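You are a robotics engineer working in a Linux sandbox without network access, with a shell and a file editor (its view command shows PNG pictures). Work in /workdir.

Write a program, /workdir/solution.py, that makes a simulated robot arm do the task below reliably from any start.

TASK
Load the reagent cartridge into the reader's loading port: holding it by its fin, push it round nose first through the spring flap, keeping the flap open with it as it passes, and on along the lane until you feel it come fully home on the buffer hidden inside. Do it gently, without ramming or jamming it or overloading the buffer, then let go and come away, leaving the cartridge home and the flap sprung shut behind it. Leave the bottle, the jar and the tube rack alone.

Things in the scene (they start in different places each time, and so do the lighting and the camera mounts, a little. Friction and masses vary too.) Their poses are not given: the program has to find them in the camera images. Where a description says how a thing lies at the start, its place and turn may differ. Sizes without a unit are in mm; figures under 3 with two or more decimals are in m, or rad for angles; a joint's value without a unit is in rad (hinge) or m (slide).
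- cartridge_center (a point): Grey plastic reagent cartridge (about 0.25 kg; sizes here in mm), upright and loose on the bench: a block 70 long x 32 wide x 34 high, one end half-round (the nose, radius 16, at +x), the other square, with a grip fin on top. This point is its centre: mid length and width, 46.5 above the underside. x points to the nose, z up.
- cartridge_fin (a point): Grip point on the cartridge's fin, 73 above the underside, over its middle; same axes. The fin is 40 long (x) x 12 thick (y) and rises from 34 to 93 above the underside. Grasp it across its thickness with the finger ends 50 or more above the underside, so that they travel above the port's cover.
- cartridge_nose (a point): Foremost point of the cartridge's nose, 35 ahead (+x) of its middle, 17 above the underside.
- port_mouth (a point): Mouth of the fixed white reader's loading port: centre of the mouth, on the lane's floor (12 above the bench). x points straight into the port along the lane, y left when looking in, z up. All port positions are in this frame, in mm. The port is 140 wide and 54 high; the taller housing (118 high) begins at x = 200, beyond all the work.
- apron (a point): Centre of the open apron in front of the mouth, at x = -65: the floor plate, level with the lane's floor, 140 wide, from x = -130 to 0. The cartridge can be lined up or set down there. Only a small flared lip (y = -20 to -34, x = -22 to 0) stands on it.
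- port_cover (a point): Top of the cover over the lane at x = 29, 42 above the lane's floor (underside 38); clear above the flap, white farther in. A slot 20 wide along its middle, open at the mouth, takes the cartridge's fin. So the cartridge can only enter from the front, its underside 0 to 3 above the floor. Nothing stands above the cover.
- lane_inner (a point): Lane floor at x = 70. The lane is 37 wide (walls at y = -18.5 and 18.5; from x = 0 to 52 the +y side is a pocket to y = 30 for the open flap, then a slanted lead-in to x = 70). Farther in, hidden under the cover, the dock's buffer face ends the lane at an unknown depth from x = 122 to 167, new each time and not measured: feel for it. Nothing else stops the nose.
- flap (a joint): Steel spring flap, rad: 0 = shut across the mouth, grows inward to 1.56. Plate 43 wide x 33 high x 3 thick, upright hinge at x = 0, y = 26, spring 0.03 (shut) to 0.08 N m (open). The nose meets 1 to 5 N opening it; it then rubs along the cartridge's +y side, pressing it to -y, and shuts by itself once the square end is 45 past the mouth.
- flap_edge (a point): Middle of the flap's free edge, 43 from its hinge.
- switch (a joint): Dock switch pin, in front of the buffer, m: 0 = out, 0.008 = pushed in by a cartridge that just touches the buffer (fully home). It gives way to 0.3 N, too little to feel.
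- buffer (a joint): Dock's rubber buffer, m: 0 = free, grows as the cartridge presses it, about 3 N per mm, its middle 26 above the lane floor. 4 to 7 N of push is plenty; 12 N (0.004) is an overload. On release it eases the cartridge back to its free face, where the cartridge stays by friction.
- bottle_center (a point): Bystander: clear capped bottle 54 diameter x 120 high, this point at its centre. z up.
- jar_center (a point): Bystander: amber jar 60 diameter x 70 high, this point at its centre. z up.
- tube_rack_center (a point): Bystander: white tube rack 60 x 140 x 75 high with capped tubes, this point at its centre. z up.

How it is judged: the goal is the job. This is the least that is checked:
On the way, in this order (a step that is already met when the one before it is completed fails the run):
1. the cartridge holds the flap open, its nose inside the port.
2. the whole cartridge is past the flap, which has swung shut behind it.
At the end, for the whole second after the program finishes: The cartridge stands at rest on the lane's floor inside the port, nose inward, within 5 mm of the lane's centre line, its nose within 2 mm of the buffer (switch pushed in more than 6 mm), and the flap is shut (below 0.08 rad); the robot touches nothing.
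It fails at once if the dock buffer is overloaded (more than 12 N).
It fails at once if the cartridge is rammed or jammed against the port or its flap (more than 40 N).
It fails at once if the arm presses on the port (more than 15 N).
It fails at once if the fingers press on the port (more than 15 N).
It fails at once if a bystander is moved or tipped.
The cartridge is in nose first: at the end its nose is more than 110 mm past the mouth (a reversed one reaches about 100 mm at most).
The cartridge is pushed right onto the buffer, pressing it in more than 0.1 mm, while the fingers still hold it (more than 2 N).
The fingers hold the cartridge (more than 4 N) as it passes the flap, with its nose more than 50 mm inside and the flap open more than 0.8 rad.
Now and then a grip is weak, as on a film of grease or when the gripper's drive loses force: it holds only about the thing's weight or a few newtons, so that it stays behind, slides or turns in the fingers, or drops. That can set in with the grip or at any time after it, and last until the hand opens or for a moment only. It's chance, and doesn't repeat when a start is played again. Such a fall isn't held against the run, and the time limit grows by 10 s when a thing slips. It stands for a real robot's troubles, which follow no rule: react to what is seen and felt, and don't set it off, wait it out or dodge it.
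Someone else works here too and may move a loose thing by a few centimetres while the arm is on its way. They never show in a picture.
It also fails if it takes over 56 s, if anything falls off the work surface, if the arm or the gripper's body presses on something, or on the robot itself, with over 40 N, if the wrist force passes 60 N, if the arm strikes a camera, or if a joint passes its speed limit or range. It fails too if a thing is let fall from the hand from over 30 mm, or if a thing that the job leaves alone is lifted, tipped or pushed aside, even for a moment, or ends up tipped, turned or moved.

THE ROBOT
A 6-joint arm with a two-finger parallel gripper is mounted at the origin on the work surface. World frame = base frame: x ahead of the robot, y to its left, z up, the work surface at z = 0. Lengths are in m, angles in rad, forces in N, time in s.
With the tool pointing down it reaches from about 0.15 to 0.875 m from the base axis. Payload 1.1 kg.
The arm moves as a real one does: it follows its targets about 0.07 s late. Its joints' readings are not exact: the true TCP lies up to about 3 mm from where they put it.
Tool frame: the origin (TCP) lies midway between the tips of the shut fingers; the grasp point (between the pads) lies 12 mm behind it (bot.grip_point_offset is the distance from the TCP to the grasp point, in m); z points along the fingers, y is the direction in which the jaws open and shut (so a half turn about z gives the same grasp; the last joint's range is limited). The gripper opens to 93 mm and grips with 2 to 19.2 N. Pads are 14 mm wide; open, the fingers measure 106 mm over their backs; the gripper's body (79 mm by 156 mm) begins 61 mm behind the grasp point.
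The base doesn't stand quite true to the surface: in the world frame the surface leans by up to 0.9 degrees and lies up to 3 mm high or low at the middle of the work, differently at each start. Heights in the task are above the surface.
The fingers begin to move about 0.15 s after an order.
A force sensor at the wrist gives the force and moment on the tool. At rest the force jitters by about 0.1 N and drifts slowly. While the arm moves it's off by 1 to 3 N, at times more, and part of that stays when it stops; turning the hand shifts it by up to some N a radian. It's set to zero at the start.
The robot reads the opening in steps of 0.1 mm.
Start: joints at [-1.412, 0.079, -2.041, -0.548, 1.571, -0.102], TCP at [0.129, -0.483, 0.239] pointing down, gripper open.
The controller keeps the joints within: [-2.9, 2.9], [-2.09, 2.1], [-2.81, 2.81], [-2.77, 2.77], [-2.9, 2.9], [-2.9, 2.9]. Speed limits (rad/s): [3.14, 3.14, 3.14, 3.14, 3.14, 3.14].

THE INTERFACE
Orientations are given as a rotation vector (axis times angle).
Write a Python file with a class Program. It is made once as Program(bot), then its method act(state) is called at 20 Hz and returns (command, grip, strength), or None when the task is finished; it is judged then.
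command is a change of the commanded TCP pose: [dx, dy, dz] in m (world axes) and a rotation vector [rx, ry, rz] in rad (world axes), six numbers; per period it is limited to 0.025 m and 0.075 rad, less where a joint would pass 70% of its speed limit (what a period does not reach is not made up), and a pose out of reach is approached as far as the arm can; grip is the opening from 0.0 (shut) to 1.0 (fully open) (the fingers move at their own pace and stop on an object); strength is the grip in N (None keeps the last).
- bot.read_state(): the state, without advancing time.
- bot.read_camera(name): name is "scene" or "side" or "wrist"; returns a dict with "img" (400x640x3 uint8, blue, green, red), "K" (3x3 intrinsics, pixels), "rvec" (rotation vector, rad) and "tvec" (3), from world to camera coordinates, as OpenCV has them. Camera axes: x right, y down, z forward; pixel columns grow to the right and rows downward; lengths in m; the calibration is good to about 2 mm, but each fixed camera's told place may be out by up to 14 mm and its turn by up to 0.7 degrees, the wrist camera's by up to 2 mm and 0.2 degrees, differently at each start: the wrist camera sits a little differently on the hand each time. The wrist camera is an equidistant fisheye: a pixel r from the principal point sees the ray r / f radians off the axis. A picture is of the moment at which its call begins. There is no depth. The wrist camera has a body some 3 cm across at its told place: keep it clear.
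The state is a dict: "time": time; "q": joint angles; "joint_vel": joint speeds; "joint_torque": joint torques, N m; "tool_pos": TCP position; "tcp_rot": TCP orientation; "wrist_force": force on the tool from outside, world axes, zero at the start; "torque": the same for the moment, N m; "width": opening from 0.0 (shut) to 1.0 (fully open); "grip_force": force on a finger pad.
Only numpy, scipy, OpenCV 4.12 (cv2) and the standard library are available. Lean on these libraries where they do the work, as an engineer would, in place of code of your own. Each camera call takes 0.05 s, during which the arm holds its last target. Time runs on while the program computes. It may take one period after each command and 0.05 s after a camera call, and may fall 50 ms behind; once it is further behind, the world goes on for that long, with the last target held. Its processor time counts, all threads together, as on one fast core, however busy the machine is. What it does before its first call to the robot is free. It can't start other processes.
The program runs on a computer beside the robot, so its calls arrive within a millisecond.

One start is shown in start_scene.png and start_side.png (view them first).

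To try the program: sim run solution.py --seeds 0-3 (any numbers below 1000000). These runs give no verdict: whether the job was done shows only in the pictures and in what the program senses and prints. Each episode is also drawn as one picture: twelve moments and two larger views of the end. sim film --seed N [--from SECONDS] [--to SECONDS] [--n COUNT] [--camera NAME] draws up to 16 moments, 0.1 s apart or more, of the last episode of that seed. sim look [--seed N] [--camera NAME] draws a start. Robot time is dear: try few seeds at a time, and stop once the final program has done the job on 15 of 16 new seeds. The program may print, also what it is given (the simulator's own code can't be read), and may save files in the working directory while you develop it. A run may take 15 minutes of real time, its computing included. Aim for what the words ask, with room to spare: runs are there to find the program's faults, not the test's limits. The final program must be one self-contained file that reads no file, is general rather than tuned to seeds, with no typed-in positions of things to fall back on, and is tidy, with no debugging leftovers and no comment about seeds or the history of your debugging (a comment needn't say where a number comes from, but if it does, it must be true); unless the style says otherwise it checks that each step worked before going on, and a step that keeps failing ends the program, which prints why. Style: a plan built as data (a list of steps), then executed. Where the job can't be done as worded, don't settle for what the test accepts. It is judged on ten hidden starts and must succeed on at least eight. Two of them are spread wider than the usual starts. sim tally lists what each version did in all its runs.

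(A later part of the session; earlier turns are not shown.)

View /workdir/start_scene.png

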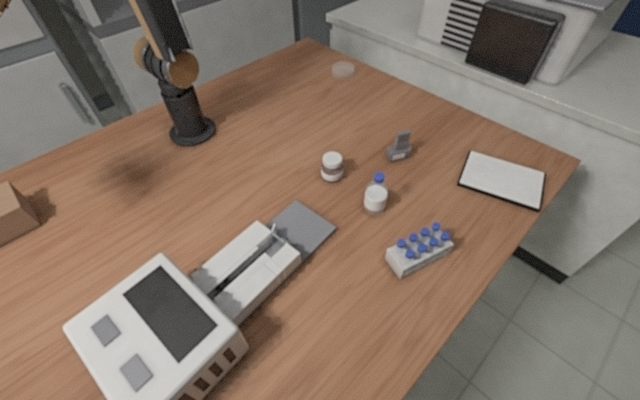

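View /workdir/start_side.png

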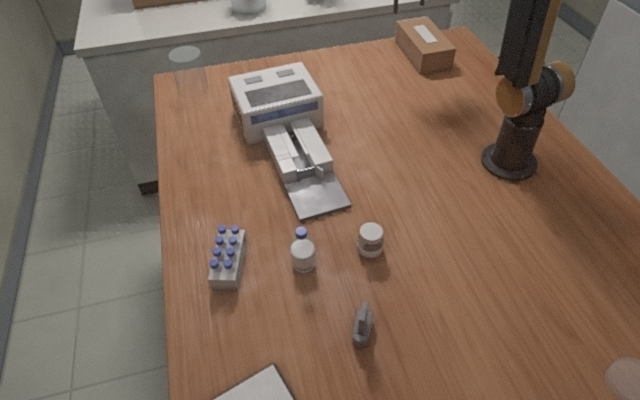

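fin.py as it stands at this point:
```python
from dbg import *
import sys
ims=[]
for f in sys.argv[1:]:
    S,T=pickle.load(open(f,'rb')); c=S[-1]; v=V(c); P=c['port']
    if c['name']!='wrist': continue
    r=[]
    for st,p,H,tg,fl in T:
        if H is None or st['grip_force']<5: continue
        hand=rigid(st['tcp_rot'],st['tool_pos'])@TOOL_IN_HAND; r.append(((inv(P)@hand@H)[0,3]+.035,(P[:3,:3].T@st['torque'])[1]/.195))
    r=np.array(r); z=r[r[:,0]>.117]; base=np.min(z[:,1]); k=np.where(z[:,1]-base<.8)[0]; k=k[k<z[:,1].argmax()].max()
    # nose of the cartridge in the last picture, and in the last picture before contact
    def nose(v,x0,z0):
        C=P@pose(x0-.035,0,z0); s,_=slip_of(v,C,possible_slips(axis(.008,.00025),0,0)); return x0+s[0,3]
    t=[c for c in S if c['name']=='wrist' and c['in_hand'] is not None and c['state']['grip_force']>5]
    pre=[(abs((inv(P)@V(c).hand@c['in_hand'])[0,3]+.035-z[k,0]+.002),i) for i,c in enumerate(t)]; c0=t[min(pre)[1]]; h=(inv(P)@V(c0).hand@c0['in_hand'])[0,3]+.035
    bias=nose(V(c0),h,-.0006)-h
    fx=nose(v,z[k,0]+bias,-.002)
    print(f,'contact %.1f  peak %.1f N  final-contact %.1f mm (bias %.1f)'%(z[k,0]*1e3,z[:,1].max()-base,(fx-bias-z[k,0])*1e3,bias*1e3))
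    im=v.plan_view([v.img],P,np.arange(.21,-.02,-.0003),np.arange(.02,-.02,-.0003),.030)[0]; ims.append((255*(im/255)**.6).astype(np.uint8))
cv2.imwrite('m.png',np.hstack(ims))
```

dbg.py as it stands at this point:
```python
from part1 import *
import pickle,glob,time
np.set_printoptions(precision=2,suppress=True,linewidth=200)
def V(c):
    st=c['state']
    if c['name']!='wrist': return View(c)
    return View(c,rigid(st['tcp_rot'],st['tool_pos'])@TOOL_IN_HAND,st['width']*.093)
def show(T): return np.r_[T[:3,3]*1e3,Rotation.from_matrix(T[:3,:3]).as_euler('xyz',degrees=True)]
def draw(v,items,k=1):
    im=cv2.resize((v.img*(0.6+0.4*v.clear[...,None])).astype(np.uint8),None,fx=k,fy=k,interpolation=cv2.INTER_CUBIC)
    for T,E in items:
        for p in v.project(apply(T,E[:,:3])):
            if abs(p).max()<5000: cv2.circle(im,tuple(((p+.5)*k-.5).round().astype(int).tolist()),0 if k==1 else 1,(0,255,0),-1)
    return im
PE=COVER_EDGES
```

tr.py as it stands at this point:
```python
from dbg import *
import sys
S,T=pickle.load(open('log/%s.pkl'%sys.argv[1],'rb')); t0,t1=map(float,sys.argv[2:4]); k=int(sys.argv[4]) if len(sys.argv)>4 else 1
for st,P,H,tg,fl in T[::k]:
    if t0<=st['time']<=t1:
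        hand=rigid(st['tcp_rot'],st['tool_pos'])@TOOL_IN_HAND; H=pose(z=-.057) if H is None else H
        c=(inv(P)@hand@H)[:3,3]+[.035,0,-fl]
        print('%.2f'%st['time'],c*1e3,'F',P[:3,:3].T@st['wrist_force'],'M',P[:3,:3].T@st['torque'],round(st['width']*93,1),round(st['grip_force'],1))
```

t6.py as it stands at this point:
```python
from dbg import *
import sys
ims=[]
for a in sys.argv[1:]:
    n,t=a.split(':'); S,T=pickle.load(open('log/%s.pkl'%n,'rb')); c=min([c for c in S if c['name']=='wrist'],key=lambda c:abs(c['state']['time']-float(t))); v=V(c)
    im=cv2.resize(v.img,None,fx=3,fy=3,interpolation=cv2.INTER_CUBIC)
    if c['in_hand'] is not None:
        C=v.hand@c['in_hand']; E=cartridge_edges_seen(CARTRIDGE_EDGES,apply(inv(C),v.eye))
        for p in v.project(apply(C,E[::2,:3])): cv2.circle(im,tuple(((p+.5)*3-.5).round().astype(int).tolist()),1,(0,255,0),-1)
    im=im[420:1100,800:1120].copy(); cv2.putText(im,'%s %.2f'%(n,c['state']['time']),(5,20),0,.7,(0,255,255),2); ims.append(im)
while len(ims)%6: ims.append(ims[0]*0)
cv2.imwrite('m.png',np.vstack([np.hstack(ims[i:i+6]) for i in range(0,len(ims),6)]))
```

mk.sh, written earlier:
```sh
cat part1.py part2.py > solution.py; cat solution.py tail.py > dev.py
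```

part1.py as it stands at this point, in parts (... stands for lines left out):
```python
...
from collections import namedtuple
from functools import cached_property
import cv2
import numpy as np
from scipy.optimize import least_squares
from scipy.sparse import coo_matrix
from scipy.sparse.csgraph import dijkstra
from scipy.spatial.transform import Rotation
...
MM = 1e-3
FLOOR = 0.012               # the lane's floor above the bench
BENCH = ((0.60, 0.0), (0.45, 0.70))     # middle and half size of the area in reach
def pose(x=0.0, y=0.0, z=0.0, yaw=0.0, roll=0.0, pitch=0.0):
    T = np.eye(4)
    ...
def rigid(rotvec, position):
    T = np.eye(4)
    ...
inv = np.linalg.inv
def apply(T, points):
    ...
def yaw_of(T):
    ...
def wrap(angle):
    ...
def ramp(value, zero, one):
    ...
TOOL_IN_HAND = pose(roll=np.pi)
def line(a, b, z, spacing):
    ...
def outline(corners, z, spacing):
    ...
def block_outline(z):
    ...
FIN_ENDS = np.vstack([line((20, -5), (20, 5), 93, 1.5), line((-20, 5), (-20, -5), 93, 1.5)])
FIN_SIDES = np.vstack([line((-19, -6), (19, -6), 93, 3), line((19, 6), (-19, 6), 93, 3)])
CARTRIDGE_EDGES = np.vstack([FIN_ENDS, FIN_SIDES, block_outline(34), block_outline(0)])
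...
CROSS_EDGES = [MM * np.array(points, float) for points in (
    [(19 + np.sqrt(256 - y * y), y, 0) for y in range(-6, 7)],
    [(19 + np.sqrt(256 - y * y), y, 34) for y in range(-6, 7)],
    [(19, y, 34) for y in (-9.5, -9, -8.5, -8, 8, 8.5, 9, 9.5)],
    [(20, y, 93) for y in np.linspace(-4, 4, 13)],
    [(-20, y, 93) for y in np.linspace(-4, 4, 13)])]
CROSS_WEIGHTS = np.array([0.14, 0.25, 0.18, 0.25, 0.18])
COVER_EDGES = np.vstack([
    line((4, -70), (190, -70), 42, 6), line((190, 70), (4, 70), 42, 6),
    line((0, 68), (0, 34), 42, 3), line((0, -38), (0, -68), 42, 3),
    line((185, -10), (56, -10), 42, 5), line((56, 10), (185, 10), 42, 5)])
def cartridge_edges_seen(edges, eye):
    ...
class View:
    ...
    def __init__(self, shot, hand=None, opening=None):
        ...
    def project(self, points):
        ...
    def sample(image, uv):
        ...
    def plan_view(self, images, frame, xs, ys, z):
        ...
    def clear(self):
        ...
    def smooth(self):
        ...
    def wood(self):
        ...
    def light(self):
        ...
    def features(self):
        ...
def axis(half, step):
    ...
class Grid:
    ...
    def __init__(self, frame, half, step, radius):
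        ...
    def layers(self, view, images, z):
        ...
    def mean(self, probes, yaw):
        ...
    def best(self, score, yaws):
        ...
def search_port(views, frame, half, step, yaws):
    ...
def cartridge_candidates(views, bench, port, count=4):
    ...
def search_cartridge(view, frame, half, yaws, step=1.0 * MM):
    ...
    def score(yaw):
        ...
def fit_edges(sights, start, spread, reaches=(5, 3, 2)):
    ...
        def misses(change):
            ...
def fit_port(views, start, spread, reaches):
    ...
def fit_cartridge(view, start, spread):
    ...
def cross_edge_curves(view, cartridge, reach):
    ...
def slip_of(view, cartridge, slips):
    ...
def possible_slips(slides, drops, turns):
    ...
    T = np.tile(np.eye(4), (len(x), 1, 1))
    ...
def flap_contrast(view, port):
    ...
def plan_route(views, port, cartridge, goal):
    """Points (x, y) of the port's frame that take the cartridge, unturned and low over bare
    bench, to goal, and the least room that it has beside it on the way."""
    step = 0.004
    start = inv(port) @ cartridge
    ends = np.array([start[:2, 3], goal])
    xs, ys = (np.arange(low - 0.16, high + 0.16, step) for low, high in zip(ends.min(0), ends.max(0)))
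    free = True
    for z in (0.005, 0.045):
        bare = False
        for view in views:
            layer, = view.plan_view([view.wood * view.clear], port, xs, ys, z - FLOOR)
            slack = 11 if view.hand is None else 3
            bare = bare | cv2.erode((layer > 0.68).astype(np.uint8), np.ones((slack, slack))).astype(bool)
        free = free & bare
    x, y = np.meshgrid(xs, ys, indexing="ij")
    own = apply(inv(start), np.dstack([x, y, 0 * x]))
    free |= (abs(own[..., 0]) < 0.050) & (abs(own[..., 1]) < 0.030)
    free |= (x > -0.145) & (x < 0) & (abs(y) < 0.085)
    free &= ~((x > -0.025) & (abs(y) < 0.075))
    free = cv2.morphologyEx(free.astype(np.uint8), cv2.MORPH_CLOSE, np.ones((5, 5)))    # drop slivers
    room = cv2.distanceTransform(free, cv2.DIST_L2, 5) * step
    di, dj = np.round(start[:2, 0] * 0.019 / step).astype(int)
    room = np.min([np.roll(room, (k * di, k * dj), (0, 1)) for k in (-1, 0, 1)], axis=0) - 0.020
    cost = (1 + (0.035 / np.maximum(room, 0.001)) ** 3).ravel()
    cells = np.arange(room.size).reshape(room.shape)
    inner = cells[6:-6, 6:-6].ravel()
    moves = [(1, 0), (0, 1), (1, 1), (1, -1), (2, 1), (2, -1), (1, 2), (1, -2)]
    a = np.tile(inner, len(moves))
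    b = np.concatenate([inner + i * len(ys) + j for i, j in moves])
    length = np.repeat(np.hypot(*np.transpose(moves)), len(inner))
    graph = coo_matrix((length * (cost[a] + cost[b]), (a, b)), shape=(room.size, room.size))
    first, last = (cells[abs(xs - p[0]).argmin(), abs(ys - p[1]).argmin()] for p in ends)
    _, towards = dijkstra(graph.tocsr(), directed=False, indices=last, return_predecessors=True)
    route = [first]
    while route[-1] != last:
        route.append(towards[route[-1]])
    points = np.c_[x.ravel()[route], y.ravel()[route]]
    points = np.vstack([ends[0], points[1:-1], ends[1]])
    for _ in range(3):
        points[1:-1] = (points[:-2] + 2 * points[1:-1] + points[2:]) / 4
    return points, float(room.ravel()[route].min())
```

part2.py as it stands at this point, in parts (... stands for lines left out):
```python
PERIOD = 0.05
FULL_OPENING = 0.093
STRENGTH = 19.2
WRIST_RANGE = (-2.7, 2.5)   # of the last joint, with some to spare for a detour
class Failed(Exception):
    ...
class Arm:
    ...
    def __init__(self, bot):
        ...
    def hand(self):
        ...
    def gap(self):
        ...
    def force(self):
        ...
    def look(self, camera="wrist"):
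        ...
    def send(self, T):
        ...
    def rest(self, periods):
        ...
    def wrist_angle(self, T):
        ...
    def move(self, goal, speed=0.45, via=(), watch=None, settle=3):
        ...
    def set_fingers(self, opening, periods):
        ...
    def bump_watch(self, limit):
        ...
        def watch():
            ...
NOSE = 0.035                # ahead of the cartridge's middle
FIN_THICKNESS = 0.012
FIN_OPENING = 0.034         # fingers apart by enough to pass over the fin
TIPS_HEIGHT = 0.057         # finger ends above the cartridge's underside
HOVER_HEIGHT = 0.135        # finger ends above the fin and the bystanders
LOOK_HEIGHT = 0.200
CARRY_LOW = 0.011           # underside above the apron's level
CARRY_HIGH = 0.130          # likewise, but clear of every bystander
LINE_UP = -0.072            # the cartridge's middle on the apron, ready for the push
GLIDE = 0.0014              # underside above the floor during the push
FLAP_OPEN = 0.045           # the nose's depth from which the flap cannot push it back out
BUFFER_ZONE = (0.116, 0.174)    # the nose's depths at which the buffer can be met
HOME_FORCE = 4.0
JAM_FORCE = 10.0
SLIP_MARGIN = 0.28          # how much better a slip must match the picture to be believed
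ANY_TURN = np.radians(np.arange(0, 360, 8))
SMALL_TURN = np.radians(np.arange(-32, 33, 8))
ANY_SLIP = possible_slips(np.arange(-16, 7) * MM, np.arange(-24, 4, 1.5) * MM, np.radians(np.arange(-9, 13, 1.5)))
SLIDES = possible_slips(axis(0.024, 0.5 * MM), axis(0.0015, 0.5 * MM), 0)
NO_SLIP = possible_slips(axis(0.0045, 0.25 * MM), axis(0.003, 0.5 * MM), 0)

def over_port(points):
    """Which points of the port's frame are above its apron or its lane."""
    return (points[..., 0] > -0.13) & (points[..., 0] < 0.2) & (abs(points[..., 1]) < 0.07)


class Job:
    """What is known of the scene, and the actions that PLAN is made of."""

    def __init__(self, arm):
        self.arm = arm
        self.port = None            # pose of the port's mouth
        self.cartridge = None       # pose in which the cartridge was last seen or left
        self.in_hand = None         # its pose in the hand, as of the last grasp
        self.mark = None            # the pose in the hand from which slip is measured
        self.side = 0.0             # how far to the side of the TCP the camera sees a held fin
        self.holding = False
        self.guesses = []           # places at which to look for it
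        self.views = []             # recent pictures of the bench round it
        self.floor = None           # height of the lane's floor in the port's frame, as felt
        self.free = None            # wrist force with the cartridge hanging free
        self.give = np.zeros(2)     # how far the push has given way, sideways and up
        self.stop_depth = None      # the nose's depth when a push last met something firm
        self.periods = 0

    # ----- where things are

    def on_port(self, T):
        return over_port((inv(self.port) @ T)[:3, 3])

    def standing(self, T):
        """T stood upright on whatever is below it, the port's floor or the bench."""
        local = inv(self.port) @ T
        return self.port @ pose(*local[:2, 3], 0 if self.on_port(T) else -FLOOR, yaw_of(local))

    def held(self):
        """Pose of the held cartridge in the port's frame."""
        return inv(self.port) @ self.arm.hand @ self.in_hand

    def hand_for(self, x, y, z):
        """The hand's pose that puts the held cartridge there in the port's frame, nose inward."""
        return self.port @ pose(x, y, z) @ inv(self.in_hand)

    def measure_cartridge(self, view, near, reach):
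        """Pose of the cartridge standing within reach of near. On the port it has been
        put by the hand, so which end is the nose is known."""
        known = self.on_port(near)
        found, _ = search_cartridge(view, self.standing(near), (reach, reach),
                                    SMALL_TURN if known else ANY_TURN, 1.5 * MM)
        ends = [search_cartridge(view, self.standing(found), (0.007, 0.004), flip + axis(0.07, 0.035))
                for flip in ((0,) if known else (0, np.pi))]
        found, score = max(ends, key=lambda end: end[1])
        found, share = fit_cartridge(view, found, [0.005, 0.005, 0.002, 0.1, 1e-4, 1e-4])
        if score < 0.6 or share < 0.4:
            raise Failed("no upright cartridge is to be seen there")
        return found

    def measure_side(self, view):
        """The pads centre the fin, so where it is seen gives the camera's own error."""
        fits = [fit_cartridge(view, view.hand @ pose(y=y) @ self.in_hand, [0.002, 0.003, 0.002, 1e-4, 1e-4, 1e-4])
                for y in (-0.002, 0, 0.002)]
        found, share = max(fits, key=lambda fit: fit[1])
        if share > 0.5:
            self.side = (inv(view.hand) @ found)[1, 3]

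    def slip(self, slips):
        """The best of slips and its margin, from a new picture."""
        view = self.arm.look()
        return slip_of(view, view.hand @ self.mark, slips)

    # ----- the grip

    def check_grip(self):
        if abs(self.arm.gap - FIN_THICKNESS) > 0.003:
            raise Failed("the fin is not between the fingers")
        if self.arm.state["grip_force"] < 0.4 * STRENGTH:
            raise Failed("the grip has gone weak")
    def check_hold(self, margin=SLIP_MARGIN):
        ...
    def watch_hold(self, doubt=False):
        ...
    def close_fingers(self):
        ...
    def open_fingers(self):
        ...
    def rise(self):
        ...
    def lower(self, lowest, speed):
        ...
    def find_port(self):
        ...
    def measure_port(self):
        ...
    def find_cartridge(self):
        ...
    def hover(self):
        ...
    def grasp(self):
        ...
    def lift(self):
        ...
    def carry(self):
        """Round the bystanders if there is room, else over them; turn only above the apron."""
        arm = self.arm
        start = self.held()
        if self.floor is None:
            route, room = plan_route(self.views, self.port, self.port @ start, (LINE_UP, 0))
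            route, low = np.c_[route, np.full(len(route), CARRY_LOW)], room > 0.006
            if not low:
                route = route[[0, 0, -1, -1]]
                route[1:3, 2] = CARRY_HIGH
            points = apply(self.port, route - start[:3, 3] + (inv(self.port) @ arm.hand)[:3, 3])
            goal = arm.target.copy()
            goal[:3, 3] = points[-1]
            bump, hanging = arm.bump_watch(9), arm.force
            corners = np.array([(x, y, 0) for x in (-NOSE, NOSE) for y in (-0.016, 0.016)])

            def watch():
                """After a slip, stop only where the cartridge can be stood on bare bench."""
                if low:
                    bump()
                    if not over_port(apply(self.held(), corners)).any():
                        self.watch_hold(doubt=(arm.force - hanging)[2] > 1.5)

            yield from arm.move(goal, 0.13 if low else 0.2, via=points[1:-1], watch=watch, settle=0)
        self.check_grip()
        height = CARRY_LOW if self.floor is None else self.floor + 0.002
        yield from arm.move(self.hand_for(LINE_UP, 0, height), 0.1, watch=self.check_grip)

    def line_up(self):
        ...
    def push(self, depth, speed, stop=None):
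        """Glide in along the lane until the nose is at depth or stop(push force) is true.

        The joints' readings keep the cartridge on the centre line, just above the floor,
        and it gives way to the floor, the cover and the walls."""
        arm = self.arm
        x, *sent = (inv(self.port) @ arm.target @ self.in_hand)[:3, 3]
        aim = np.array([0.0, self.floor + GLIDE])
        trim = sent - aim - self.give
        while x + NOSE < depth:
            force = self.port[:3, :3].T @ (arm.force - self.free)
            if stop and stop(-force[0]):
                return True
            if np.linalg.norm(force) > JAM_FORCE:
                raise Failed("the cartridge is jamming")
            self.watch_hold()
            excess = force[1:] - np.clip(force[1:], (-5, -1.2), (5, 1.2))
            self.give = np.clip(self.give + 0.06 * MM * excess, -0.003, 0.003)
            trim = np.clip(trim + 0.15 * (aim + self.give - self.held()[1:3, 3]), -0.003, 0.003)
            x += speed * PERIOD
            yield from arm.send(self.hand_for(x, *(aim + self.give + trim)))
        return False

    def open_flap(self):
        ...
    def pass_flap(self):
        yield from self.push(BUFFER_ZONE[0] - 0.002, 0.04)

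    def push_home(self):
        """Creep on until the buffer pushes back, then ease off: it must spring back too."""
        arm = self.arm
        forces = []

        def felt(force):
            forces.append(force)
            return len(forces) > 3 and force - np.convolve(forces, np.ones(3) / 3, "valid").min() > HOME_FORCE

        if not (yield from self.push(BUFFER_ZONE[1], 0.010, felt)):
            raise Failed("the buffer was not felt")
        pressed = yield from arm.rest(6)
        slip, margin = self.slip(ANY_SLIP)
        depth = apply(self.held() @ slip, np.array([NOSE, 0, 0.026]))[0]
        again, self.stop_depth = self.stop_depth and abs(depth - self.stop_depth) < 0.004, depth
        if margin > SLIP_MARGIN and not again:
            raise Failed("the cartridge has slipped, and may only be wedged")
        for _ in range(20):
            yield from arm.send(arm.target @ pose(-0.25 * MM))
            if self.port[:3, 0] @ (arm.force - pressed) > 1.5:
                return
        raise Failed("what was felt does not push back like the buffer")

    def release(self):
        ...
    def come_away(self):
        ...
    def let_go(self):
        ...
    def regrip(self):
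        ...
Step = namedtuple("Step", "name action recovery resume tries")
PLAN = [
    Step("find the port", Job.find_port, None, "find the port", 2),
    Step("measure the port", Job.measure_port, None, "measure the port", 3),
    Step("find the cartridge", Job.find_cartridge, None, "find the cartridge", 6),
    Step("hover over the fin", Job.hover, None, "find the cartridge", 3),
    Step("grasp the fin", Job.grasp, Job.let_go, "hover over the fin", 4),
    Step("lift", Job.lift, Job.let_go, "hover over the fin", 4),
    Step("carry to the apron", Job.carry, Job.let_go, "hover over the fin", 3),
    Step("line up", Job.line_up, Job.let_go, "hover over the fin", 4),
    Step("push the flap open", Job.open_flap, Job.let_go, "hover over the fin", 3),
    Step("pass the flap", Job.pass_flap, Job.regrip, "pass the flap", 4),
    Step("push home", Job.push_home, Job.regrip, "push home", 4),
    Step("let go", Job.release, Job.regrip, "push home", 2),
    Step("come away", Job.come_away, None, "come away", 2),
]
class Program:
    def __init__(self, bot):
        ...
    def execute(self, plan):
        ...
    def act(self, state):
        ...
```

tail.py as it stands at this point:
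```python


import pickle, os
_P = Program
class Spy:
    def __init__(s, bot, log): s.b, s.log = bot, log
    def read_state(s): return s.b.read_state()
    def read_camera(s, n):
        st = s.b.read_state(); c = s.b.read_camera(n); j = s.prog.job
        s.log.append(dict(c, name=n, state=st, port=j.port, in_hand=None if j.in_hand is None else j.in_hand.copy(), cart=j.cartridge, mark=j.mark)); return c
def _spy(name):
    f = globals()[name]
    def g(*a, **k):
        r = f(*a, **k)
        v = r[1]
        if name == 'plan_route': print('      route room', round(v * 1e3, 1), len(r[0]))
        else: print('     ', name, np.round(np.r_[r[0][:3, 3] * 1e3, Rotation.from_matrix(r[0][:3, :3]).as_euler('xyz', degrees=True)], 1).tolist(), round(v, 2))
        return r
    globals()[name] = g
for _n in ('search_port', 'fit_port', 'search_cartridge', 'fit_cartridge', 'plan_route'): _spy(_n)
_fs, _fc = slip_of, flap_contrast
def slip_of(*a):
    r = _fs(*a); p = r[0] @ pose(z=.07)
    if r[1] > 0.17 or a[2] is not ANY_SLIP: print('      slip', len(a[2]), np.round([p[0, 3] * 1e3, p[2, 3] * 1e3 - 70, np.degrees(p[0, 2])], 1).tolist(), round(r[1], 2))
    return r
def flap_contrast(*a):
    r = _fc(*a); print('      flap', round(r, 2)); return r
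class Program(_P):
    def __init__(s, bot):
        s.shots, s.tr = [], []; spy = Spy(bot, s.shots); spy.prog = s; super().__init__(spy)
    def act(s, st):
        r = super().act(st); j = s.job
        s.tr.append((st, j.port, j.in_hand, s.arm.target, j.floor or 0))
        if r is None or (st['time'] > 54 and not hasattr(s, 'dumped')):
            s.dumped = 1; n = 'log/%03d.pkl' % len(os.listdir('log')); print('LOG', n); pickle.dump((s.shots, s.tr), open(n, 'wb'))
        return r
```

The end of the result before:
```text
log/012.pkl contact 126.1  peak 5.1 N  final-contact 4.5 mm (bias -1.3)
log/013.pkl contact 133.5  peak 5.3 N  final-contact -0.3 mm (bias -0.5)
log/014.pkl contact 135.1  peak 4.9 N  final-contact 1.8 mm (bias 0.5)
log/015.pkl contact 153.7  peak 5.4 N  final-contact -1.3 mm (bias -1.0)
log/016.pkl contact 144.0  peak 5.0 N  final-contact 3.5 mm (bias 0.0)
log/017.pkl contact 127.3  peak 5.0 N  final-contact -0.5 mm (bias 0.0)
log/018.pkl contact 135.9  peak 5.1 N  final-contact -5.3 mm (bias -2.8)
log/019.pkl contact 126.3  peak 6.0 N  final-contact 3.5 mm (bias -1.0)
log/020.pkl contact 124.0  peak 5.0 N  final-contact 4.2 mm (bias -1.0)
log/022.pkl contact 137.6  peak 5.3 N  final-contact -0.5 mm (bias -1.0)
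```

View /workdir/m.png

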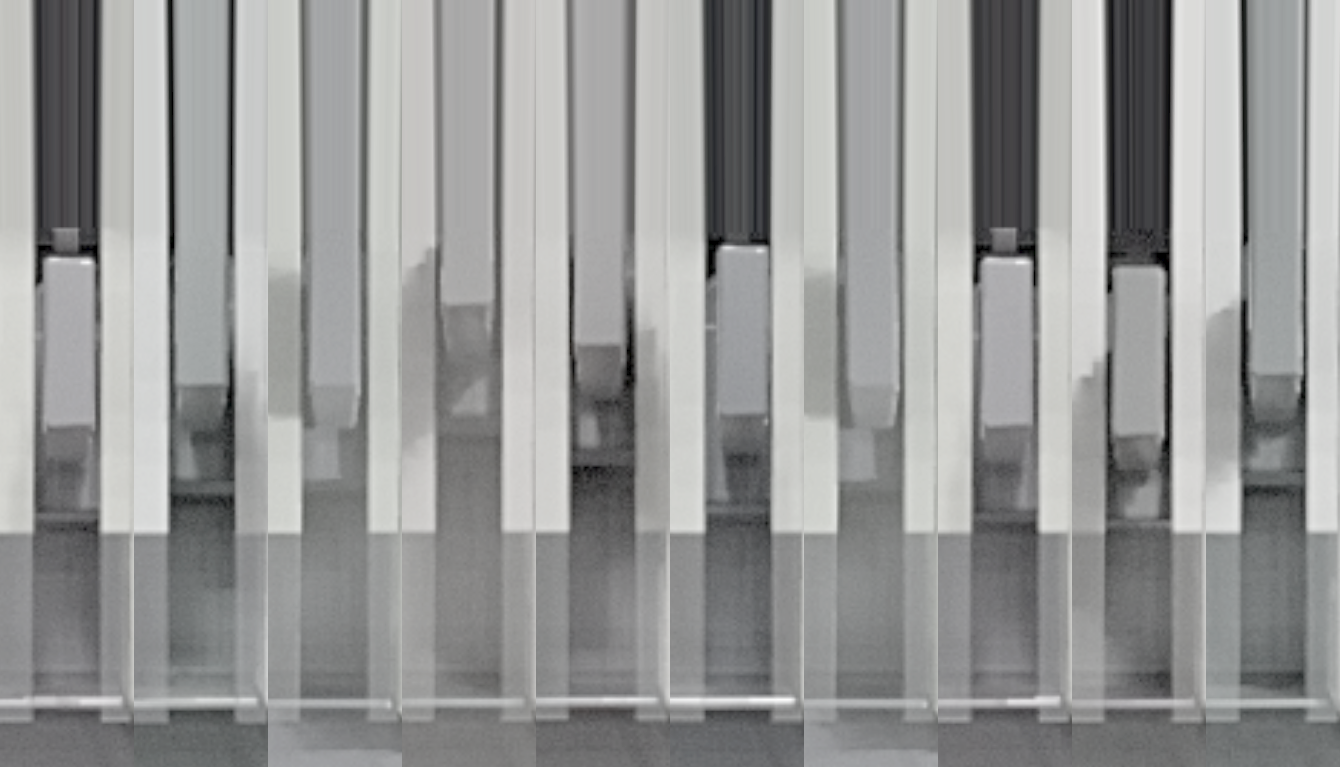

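```bash
cd /workdir; python3 - <<'E'
s=open('fin.py').read()
i=s.index("    # nose of"); j=s.index("    im=v.plan")
s=s[:i]+'''    xs=z[k,0]-.055+axis(.008,.0001); pr=np.median(v.plan_view([v.light],P,xs,axis(.003,.0005),.091)[0],axis=1); g=np.convolve(np.gradient(pr),np.hanning(15),'same'); g[:10]=g[-10:]=0
    print(f,'contact %.1f  peak %.1f N  final nose - contact %.1f mm'%(z[k,0]*1e3,z[:,1].max()-base,(xs[abs(g).argmax()]+.055-z[k,0])*1e3))
'''+s[j:]
open('fin.py','w').write(s)
E
python3 fin.py log/01[2-9].pkl log/020.pkl log/022.pkl
sed -i 's/width=min(st\[.width.\], .128))/width=min(st["width"], .128))/' inj.py
mk(){ (cat dev.py; echo "WHEN='$2'; KIND='$3'; DUR=$4"; cat inj.py) > inj_$1.py; }
mk D 'j.floor is None and h[2,3]>.005 and np.linalg.norm((j.port@h-j.cartridge)[:2,3])>.05' loose 0.8
F='search_|fit_|drawn|printed'
for p in D:11 D:0; do echo == $p; sim run inj_${p%:*}.py --seeds ${p#*:} | grep -v -E "$F" | sed -n '1,2p;/INJECT/,$p'; done
```

```text
log/012.pkl contact 126.1  peak 5.1 N  final nose - contact 1.1 mm
log/013.pkl contact 133.5  peak 5.3 N  final nose - contact 3.1 mm
log/014.pkl contact 135.1  peak 4.9 N  final nose - contact 1.4 mm
log/015.pkl contact 153.7  peak 5.4 N  final nose - contact 1.9 mm
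log/016.pkl contact 144.0  peak 5.0 N  final nose - contact 1.7 mm
log/017.pkl contact 127.3  peak 5.0 N  final nose - contact 2.4 mm
log/018.pkl contact 135.9  peak 5.1 N  final nose - contact 0.5 mm
log/019.pkl contact 126.3  peak 6.0 N  final nose - contact 0.9 mm
log/020.pkl contact 124.0  peak 5.0 N  final nose - contact 1.1 mm
log/022.pkl contact 137.6  peak 5.3 N  final nose - contact 1.5 mm
== D:11
seed 11: ran (33.78 s, 0.28 s of it while the program computed)
  peaks (forces smoothed over 0.04 s; joint_speed as a share of its limit): {'wrist_N': 10.39, 'joint_speed': 0.46}
          INJECT 10.12 loose
          slip 6555 [3.0, -1.5, 3.0] 0.3
          slip 6555 [6.0, -16.5, 7.5] 0.44
     10.5 s  carry to the apron: the cartridge has slipped in the fingers
     12.3 s  hover over the fin: done
          slip 481 [-3.0, -3.0, 0.0] 0.05
     14.1 s  grasp the fin: done
     14.9 s  lift: done
          route room 12.0 32
     19.7 s  carry to the apron: done
     22.0 s  line up: done
     25.4 s  push the flap open: done
     27.5 s  pass the flap: done
     30.4 s  push home: done
          slip 679 [0.0, -1.5, 0.0] 0.0
     30.9 s  let go: done
          flap 1.09
     32.4 s  come away: done
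    LOG log/023.pkl
1 run
== D:0
seed 0: stopped at 39.38 s: the program stopped with an error, or used up its computing time (39.38 s, 0.23 s of it while the program computed)
  peaks (forces smoothed over 0.04 s; joint_speed as a share of its limit): {'wrist_N': 10.92, 'joint_speed': 0.45}
          INJECT 10.23 loose
          slip 6555 [-1.0, -10.5, 1.5] 0.42
          slip 6555 [-2.0, -24.0, 0.0] 0.54
     10.5 s  carry to the apron: the cartridge has slipped in the fingers
     12.4 s  hover over the fin: done
          slip 481 [-0.2, 1.5, 0.0] 0.0
     14.2 s  grasp the fin: done
     15.1 s  lift: done
          route room 16.0 115
     22.6 s  carry to the apron: done
     25.1 s  line up: done
     28.5 s  push the flap open: done
     30.6 s  pass the flap: done
     37.2 s  push home: done
          slip 679 [-2.0, -1.5, 0.0] 0.07
     37.7 s  let go: done
          flap 0.75
     39.4 s  come away: done
    LOG log/024.pkl
1 run
```

```bash
cd /workdir; ls -la log | tail -5; du -sh . ; df -h . | tail -1; python3 -c "
import pickle; S,T=pickle.load(open('log/024.pkl','rb')); print(len(S),len(T))"; ls -laS log | head -4
```

```text
-rw-r--r-- 1 agent agent 51122381 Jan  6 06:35 020.pkl
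-rw-r--r-- 1 agent agent 19599111 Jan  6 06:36 021.pkl
-rw-r--r-- 1 agent agent 48834347 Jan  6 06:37 022.pkl
-rw-r--r-- 1 agent agent 44215086 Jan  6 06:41 023.pkl
-rw-r--r-- 1 agent agent 67108864 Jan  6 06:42 024.pkl
1.3G	.
/dev/vda        252G  3.6G   78G   5% /
total 1137756
-rw-r--r-- 1 agent agent 67108864 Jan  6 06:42 024.pkl
-rw-r--r-- 1 agent agent 57312831 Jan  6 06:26 010.pkl
-rw-r--r-- 1 agent agent 57263933 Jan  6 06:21 002.pkl
Traceback (most recent call last):
  File "<string>", line 2, in <module>
    import pickle; S,T=pickle.load(open('log/024.pkl','rb')); print(len(S),len(T))
                       ~~~~~~~~~~~^^^^^^^^^^^^^^^^^^^^^^^^^^
_pickle.UnpicklingError: pickle data was truncated
```

```bash
cd /workdir; rm log/024.pkl; touch log/024.bad; python3 - <<'E'
def rep(a,b):
    global s
    assert a in s,a
    s=s.replace(a,b)
s=open('part1.py').read()
rep('float(room.ravel()[route].min())','float(room.ravel()[route[min(4, len(route) - 1):]].min())')
rep('the least room that it has beside it on the way."""','the least room that it has beside it once under way."""')
open('part1.py','w').write(s)
s=open('part2.py').read()
rep('''HOME_FORCE = 4.0
''','''HOME_FORCE = 4.0
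LEVER = 0.195               # moment at the wrist for each newton on the nose
''')
rep('''    # ----- the grip
''','''    def resistance(self):
        """Force against the push, plus an offset; the moment halves the force reading's errors."""
        force, moment = self.port[:3, 0] @ self.arm.force, self.port[:3, 1] @ self.arm.state["torque"]
        return (moment / LEVER - force) / 2

    # ----- the grip
''')
rep("or stop(push force) is true","or stop() is true")
rep("if stop and stop(-force[0]):","if stop and stop():")
rep('''        def felt(force):
            forces.append(force)
            return len(forces) > 3 and force - np''','''        def felt():
            forces.append(self.resistance())
            return len(forces) > 3 and forces[-1] - np''')
rep('''        pressed = yield from arm.rest(6)
''','''        yield from arm.rest(6)
        pressed = self.resistance()
''')
rep('''            if self.port[:3, 0] @ (arm.force - pressed) > 1.5:
''','''            if pressed - self.resistance() > 1.5:
                print(f"         buffer felt at {depth / MM:.0f} mm with {pressed - min(forces):.1f} N")
''')
open('part2.py','w').write(s)
s=open('tail.py').read()
rep("pickle.dump((s.shots, s.tr)","pickle.dump((s.shots[:12] + s.shots[12:][-60:], s.tr)")
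open('tail.py','w').write(s)
E
sh mk.sh; cat > t9.py <<'E'
from dbg import *
import part1
seen=set()
def best(self,score,yaws):
    V_=np.array([score(y) for y in yaws]); k,i,j=np.unravel_index(V_.argmax(),V_.shape); top=V_.max()
    far=np.hypot(*np.meshgrid(self.xs-self.xs[i],self.ys-self.ys[j],indexing='ij'))>.07; dy=abs(wrap(yaws-yaws[k]))>.3
    print('%.2f/%.3f'%(top,V_[far[None]|dy[:,None,None]].max()),end='  ')
    return self.frame@pose(self.xs[i],self.ys[j],0,yaws[k]),top
Grid.best=best
for f in sorted(glob.glob('s/*')):
    a,b,w=[V(c) for c in pickle.load(open(f,'rb'))]; search_port([a,b],pose(*BENCH[0],FLOOR),BENCH[1],.008,np.radians(np.arange(0,360,5)))
print()
S,T=pickle.load(open('log/023.pkl','rb')); f=np.array([s[0]['wrist_force'] for s in T]); i=np.linalg.norm(f,axis=1).argmax(); print(T[i][0]['time'],f[i-4:i+4])
E
python3 t9.py
mk(){ (cat dev.py; echo "WHEN='$2'; KIND='$3'; DUR=$4"; cat inj.py) > inj_$1.py; }
mk E 'j.floor is not None and nose>.03' loose 99
sed -i 's/room > 0.006/False/' inj_E.py
sim run inj_E.py --seeds 13 | grep -v drawn | sed -n '1,2p;/lift/,$p'
```

```text
0.17/0.039  0.14/0.046  0.48/0.076  0.23/0.053  0.20/0.054  0.22/0.040  0.35/0.065  0.18/0.040  0.33/0.058  0.25/0.056  0.17/0.041  0.35/0.057  
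11.1167 [[ 0.63  2.47  0.2 ]
 [ 1.12  2.82  1.05]
 [ 0.58  2.43  0.42]
 [ 0.58  2.78  1.09]
 [-3.59  2.7  10.9 ]
 [-3.28  2.59 10.04]
 [-1.26  2.29  7.57]
 [ 0.43  2.54  6.26]]
seed 13: ran (51.87 s, 0.37 s of it while the program computed)
  peaks (forces smoothed over 0.04 s; joint_speed as a share of its limit): {'wrist_N': 11.33, 'joint_speed': 0.44}; upsets: ['cartridge was moved 32 mm at 3.7 s']
      9.1 s  lift: done
          route room 16.0 51
     13.3 s  carry to the apron: done
          fit_port [575.2, -139.2, 13.5, -0.1, -0.0, -97.6] 1.0
     15.8 s  line up: done
          INJECT 18.37 loose
          slip 6555 [-2.0, -3.0, 3.0] 0.22
          slip 6555 [-3.0, -1.5, 1.5] 0.32
          slip 6555 [-4.0, -1.5, 1.5] 0.53
     19.0 s  push the flap open: the cartridge has slipped in the fingers
          search_cartridge [573.1, -144.1, 13.3, -0.1, -0.0, -97.6] 0.66
          search_cartridge [573.1, -144.1, 13.3, -0.1, -0.0, -101.6] 0.68
          fit_cartridge [573.1, -143.5, 12.4, -0.1, -0.0, -100.4] 0.61
     20.3 s  hover over the fin: done
          search_cartridge [573.1, -143.5, 12.4, -0.1, -0.0, -100.4] 0.73
          slip 481 [-1.5, -2.0, 0.0] 0.0
     22.1 s  grasp the fin: done
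     23.0 s  lift: the hand met something on its way
          search_cartridge [575.7, -100.8, 13.3, -0.1, -0.0, -100.4] 0.66
          search_cartridge [575.5, -101.8, 13.3, -0.1, -0.0, -100.4] 0.67
          fit_cartridge [575.2, -102.1, 12.3, -0.1, -0.0, -100.1] 0.5
     24.3 s  hover over the fin: done
          search_cartridge [575.4, -101.1, 12.3, -0.1, -0.0, -100.1] 0.73
          slip 481 [-0.8, 0.5, 0.0] 0.0
     26.2 s  grasp the fin: done
     27.2 s  lift: done
     27.6 s  carry to the apron: done
          fit_port [575.3, -139.3, 13.5, -0.1, -0.0, -97.6] 1.0
     28.3 s  line up: done
          slip 6555 [0.0, 1.5, 4.5] 0.23
          slip 6555 [-2.0, -3.0, 3.0] 0.25
          slip 6555 [-2.0, -3.0, 3.0] 0.18
          slip 6555 [-1.0, 0.0, 4.5] 0.24
          slip 6555 [-2.0, -1.5, 4.5] 0.3
          slip 6555 [-2.0, -1.5, 4.5] 0.33
     31.3 s  push the flap open: the cartridge has slipped in the fingers
          search_cartridge [574.1, -137.9, 13.3, -0.1, -0.0, -97.7] 0.66
          search_cartridge [574.2, -136.9, 13.3, -0.1, -0.0, -101.7] 0.68
          fit_cartridge [574.5, -136.8, 12.4, -0.1, -0.0, -101.9] 0.58
     32.6 s  hover over the fin: done
          search_cartridge [574.5, -136.8, 12.4, -0.1, -0.0, -101.9] 0.74
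          slip 481 [-1.5, -2.0, 0.0] 0.0
     34.4 s  grasp the fin: done
     35.3 s  lift: the hand met something on its way
          search_cartridge [575.1, -103.7, 13.3, -0.1, -0.0, -101.9] 0.67
          search_cartridge [575.3, -102.7, 13.3, -0.1, -0.0, -101.9] 0.68
          fit_cartridge [575.3, -102.1, 12.3, -0.1, -0.0, -101.7] 0.47
     36.5 s  hover over the fin: done
          search_cartridge [575.5, -101.2, 12.3, -0.1, -0.0, -101.7] 0.73
          slip 481 [-0.8, 0.5, 0.0] 0.0
     38.4 s  grasp the fin: done
     39.4 s  lift: done
     39.8 s  carry to the apron: done
          fit_port [575.2, -139.3, 13.5, -0.1, -0.0, -97.6] 1.0
     40.4 s  line up: done
     43.7 s  push the flap open: done
     45.9 s  pass the flap: done
             buffer felt at 125 mm with 5.5 N
     48.5 s  push home: done
          slip 679 [-1.0, 0.0, 0.0] 0.08
     49.0 s  let go: done
          flap 0.76
     50.5 s  come away: done
    LOG log/025.pkl
1 run
```

```bash
cd /workdir; python3 tr.py 025 21.3 23.3 1; echo; python3 tr.py 025 29 31.4 2; echo;  python3 tr.py 025 41.2 43.7 3; echo; python3 tr.py 025 16.7 18.4 3; python3 t6.py 025:21.2 025:22.05 025:28 025:31.2 025:33.6 025:43
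```

View /workdir/m.png

```text
21.32 [39.39 -4.47  3.46] F [-1.39  0.81 -0.19] M [-0.    0.01 -0.02] 34.0 0.0
21.37 [39.38 -4.38  3.32] F [-0.86  0.4   0.06] M [-0.    0.01 -0.02] 34.0 0.0
21.42 [39.38 -4.3   3.37] F [-0.9   0.74  0.12] M [-0.01  0.01 -0.02] 34.0 0.0
21.52 [39.37 -4.29  3.38] F [-0.95  0.33  0.18] M [ 0.    0.01 -0.02] 34.0 0.0
21.57 [39.37 -4.29  3.38] F [-1.    0.59  0.12] M [ 0.    0.01 -0.01] 34.0 0.0
21.62 [39.37 -4.29  3.38] F [-1.1   0.59  0.02] M [-0.    0.01 -0.01] 34.0 0.0
21.67 [39.37 -4.29  3.38] F [-1.37  0.41  0.23] M [-0.    0.01 -0.02] 30.9 0.0
21.72 [39.37 -4.29  3.38] F [-1.17  0.64 -0.01] M [-0.01  0.01 -0.01] 26.6 0.0
21.77 [39.37 -4.29  3.38] F [-0.92  0.68  0.35] M [ 0.    0.   -0.02] 21.8 0.0
21.82 [39.19 -4.03  3.52] F [-2.    3.69 -0.72] M [0.42 0.18 0.  ] 16.9 1.1
21.87 [38.86 -2.91  4.13] F [ 0.13  9.8  -3.45] M [ 1.82 -0.15  0.13] 12.3 19.2
21.92 [38.88 -2.81  4.18] F [-0.77  8.15 -4.79] M [1.55 0.   0.12] 12.1 19.0
21.97 [38.88 -2.81  4.18] F [-0.61  8.26 -4.6 ] M [1.55 0.01 0.12] 12.1 19.0
22.02 [38.88 -2.81  4.18] F [-0.83  8.25 -4.81] M [1.54 0.01 0.12] 12.1 19.0
22.07 [38.88 -2.81 -0.  ] F [-0.9   8.01 -4.67] M [1.54 0.   0.12] 12.1 19.0
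22.17 [38.88 -2.81  0.  ] F [-0.89  8.42 -4.43] M [1.54 0.01 0.11] 12.1 19.0
22.22 [38.88 -2.82 -0.  ] F [-0.78  8.42 -4.63] M [1.55 0.01 0.12] 12.1 19.0
22.27 [38.86 -2.85 -0.01] F [-0.92  8.89 -4.32] M [1.68 0.01 0.12] 12.1 19.0
22.32 [38.85 -3.01  0.08] F [-0.25 10.24 -6.06] M [ 1.9  -0.07  0.13] 12.3 19.1
22.37 [38.8  -3.02  0.37] F [-1.04  9.94 -6.1 ] M [1.93 0.03 0.13] 12.3 19.1
22.42 [38.76 -3.02  0.61] F [-0.75 10.01 -6.07] M [1.94 0.05 0.14] 12.3 19.1
22.47 [38.54 -3.    0.72] F [-0.07  9.78 -6.05] M [ 1.85 -0.11  0.13] 12.3 19.1
22.52 [38.21 -2.94  0.84] F [ 0.51  9.15 -4.75] M [ 1.74 -0.27  0.12] 12.1 19.0
22.57 [37.37 -2.81  1.04] F [ 0.82  7.87 -3.96] M [ 1.48 -0.33  0.11] 12.1 18.9
22.62 [35.72 -2.66  1.22] F [ 0.76  6.07 -3.64] M [ 1.16 -0.26  0.1 ] 12.1 18.9
22.67 [33.43 -2.68  1.26] F [ 0.72  6.53 -4.17] M [ 1.18 -0.26  0.09] 12.1 18.9
22.72 [30.58 -2.71  1.27] F [-0.04  7.51 -3.79] M [ 1.22 -0.24  0.1 ] 12.1 18.9
22.77 [27.2  -2.75  1.27] F [ 0.02  7.17 -3.51] M [ 1.27 -0.2   0.11] 12.1 18.9
22.82 [23.32 -2.76  1.26] F [-0.69  6.93 -3.65] M [ 1.22 -0.11  0.11] 12.1 18.9
22.87 [19.16 -2.81  1.23] F [-0.62  6.44 -2.92] M [ 1.2  -0.04  0.12] 12.1 19.0
22.92 [14.82 -2.95  1.13] F [-1.03  5.68 -3.06] M [1.02 0.11 0.1 ] 12.1 18.9
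22.97 [10.17 -3.63  0.64] F [-3.2   2.16 -3.21] M [0.29 0.38 0.01] 12.0 18.7
23.02 [ 5.87 -5.07 -0.33] F [-3.42 -0.34 -2.62] M [-0.06  0.31 -0.01] 12.0 18.8
23.07 [ 2.53 -5.47 -0.36] F [-3.7   0.43 -2.99] M [-0.11  0.25 -0.01] 11.9 18.9
23.12 [ 0.68 -5.57 -0.27] F [-2.96  0.62 -3.18] M [-0.04  0.27 -0.02] 11.9 18.9
23.17 [ 0.47 -5.59 -0.2 ] F [-1.85  0.34 -3.79] M [-0.01  0.23 -0.01] 11.9 18.9
23.22 [ 0.78 -5.11  0.4 ] F [-0.99  0.38 -0.65] M [-0.    0.01 -0.01] 17.5 0.0
23.27 [ 0.82 -4.92  0.84] F [-0.87  0.43 -0.22] M [-0.    0.   -0.02] 26.7 0.0

29.07 [-8.33  0.09  1.57] F [-1.01  0.41 -3.11] M [-0.    0.03 -0.02] 11.9 19.2
29.17 [-5.42  0.06  1.53] F [-0.97  0.55 -3.51] M [-0.01 -0.   -0.02] 11.9 19.2
29.32 [-1.93  0.04  1.48] F [-0.68  0.67 -3.74] M [-0.    0.02 -0.02] 11.9 19.2
29.42 [-0.64  0.06  1.46] F [-2.25 -0.09 -3.75] M [-0.05  0.26 -0.03] 11.9 19.2
29.57 [2.35 0.1  1.46] F [-2.21  0.64 -3.19] M [-0.02  0.3  -0.02] 11.9 19.2
29.67 [4.29 0.07 1.45] F [-2.8   0.25 -3.51] M [-0.05  0.33 -0.02] 11.9 19.2
29.82 [7.64 0.08 1.47] F [-2.97 -0.21 -2.68] M [-0.07  0.39 -0.02] 11.9 19.2
29.92 [9.49 0.31 1.7 ] F [-3.78 -0.27 -1.85] M [-0.1   0.46 -0.02] 11.9 19.2
30.07 [12.67  0.29  1.78] F [-3.42 -0.56 -0.81] M [-0.16  0.52 -0.02] 11.9 19.2
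30.17 [14.51  0.26  1.78] F [-3.84 -0.86 -1.13] M [-0.2   0.56 -0.02] 11.9 19.2
30.32 [17.83  0.    1.74] F [-4.03 -1.06  0.06] M [-0.28  0.58 -0.03] 11.9 19.2
30.42 [19.71 -0.17  1.74] F [-4.17 -0.65 -0.26] M [-0.32  0.57 -0.03] 11.9 19.2
30.57 [23.09 -0.53  1.73] F [-4.02 -1.29 -0.47] M [-0.37  0.53 -0.04] 11.9 19.2
30.67 [24.98 -0.68  1.76] F [-3.67 -1.73 -1.54] M [-0.4   0.49 -0.04] 11.9 19.2
30.82 [28.25 -0.65  1.98] F [-3.05 -1.55 -2.57] M [-0.44  0.43 -0.05] 11.9 19.2
30.92 [30.11 -0.38  2.08] F [-3.1  -1.69 -2.64] M [-0.46  0.41 -0.05] 11.9 19.2
31.07 [33.27 -0.14  2.21] F [-2.27 -1.44 -2.82] M [-0.47  0.37 -0.04] 11.9 19.2
31.17 [35.13 -0.02  2.32] F [-2.6  -2.01 -3.05] M [-0.48  0.34 -0.05] 11.9 19.2
31.37 [38.33  0.12  2.46] F [-1.89 -1.75 -3.74] M [-0.47  0.25 -0.04] 11.9 19.2

41.32 [-3.84  0.08  1.53] F [-0.53  0.3  -3.56] M [-0.   -0.   -0.01] 11.9 19.2
41.52 [-0.63  0.07  1.46] F [-2.13 -0.   -4.06] M [-0.04  0.25 -0.02] 11.9 19.2
41.72 [3.1  0.09 1.44] F [-2.85  0.38 -3.81] M [-0.02  0.37 -0.01] 11.9 19.2
41.92 [ 7.55 -0.04  1.34] F [-3.11  0.07 -3.17] M [-0.08  0.46 -0.01] 11.9 19.2
42.07 [10.68 -0.08  1.33] F [-3.49  0.45 -3.5 ] M [-0.17  0.51 -0.02] 11.9 19.2
42.27 [14.6  -0.24  1.24] F [-3.41 -0.59 -3.66] M [-0.29  0.54 -0.03] 11.9 19.2
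42.47 [18.71 -0.24  1.26] F [-3.5  -1.07 -3.53] M [-0.4   0.55 -0.05] 11.9 19.2
42.67 [23.13 -0.08  1.38] F [-3.   -1.89 -2.88] M [-0.49  0.5  -0.04] 11.9 19.2
42.82 [26.3   0.02  1.45] F [-3.25 -2.17 -3.13] M [-0.54  0.45 -0.06] 11.9 19.2
43.02 [30.13  0.14  1.53] F [-2.3 -2.  -3.3] M [-0.56  0.38 -0.05] 11.9 19.2
43.22 [34.07  0.2   1.57] F [-2.73 -1.72 -3.48] M [-0.54  0.33 -0.05] 11.9 19.2
43.42 [38.32  0.17  1.54] F [-1.5  -1.56 -3.46] M [-0.51  0.28 -0.05] 11.9 19.2
43.57 [41.37  0.13  1.5 ] F [-1.98 -1.22 -3.36] M [-0.49  0.24 -0.05] 11.9 19.2

16.87 [-0.8   0.18  1.27] F [-2.89  0.37 -3.33] M [-0.04  0.28 -0.02] 11.9 19.2
17.07 [3.09 0.15 1.3 ] F [-3.03  0.31 -3.69] M [-0.03  0.35 -0.02] 11.9 19.2
17.27 [ 7.64 -0.1   1.24] F [-3.64 -0.45 -3.34] M [-0.12  0.43 -0.02] 11.9 19.2
17.42 [10.76 -0.21  1.2 ] F [-3.33 -0.48 -2.99] M [-0.19  0.48 -0.02] 11.9 19.2
17.62 [14.67 -0.24  1.22] F [-3.31 -0.61 -3.36] M [-0.3   0.5  -0.04] 11.9 19.2
17.82 [18.73 -0.15  1.3 ] F [-3.01 -2.05 -3.59] M [-0.4   0.51 -0.04] 11.9 19.2
18.02 [23.1  -0.01  1.41] F [-3.36 -1.74 -3.34] M [-0.45  0.48 -0.05] 11.9 19.2
18.17 [26.24  0.08  1.47] F [-2.67 -1.44 -3.43] M [-0.5   0.43 -0.06] 11.9 19.2
18.37 [30.04  0.14  1.52] F [-3.02 -2.09 -3.6 ] M [-0.5   0.37 -0.05] 11.9 19.2
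```

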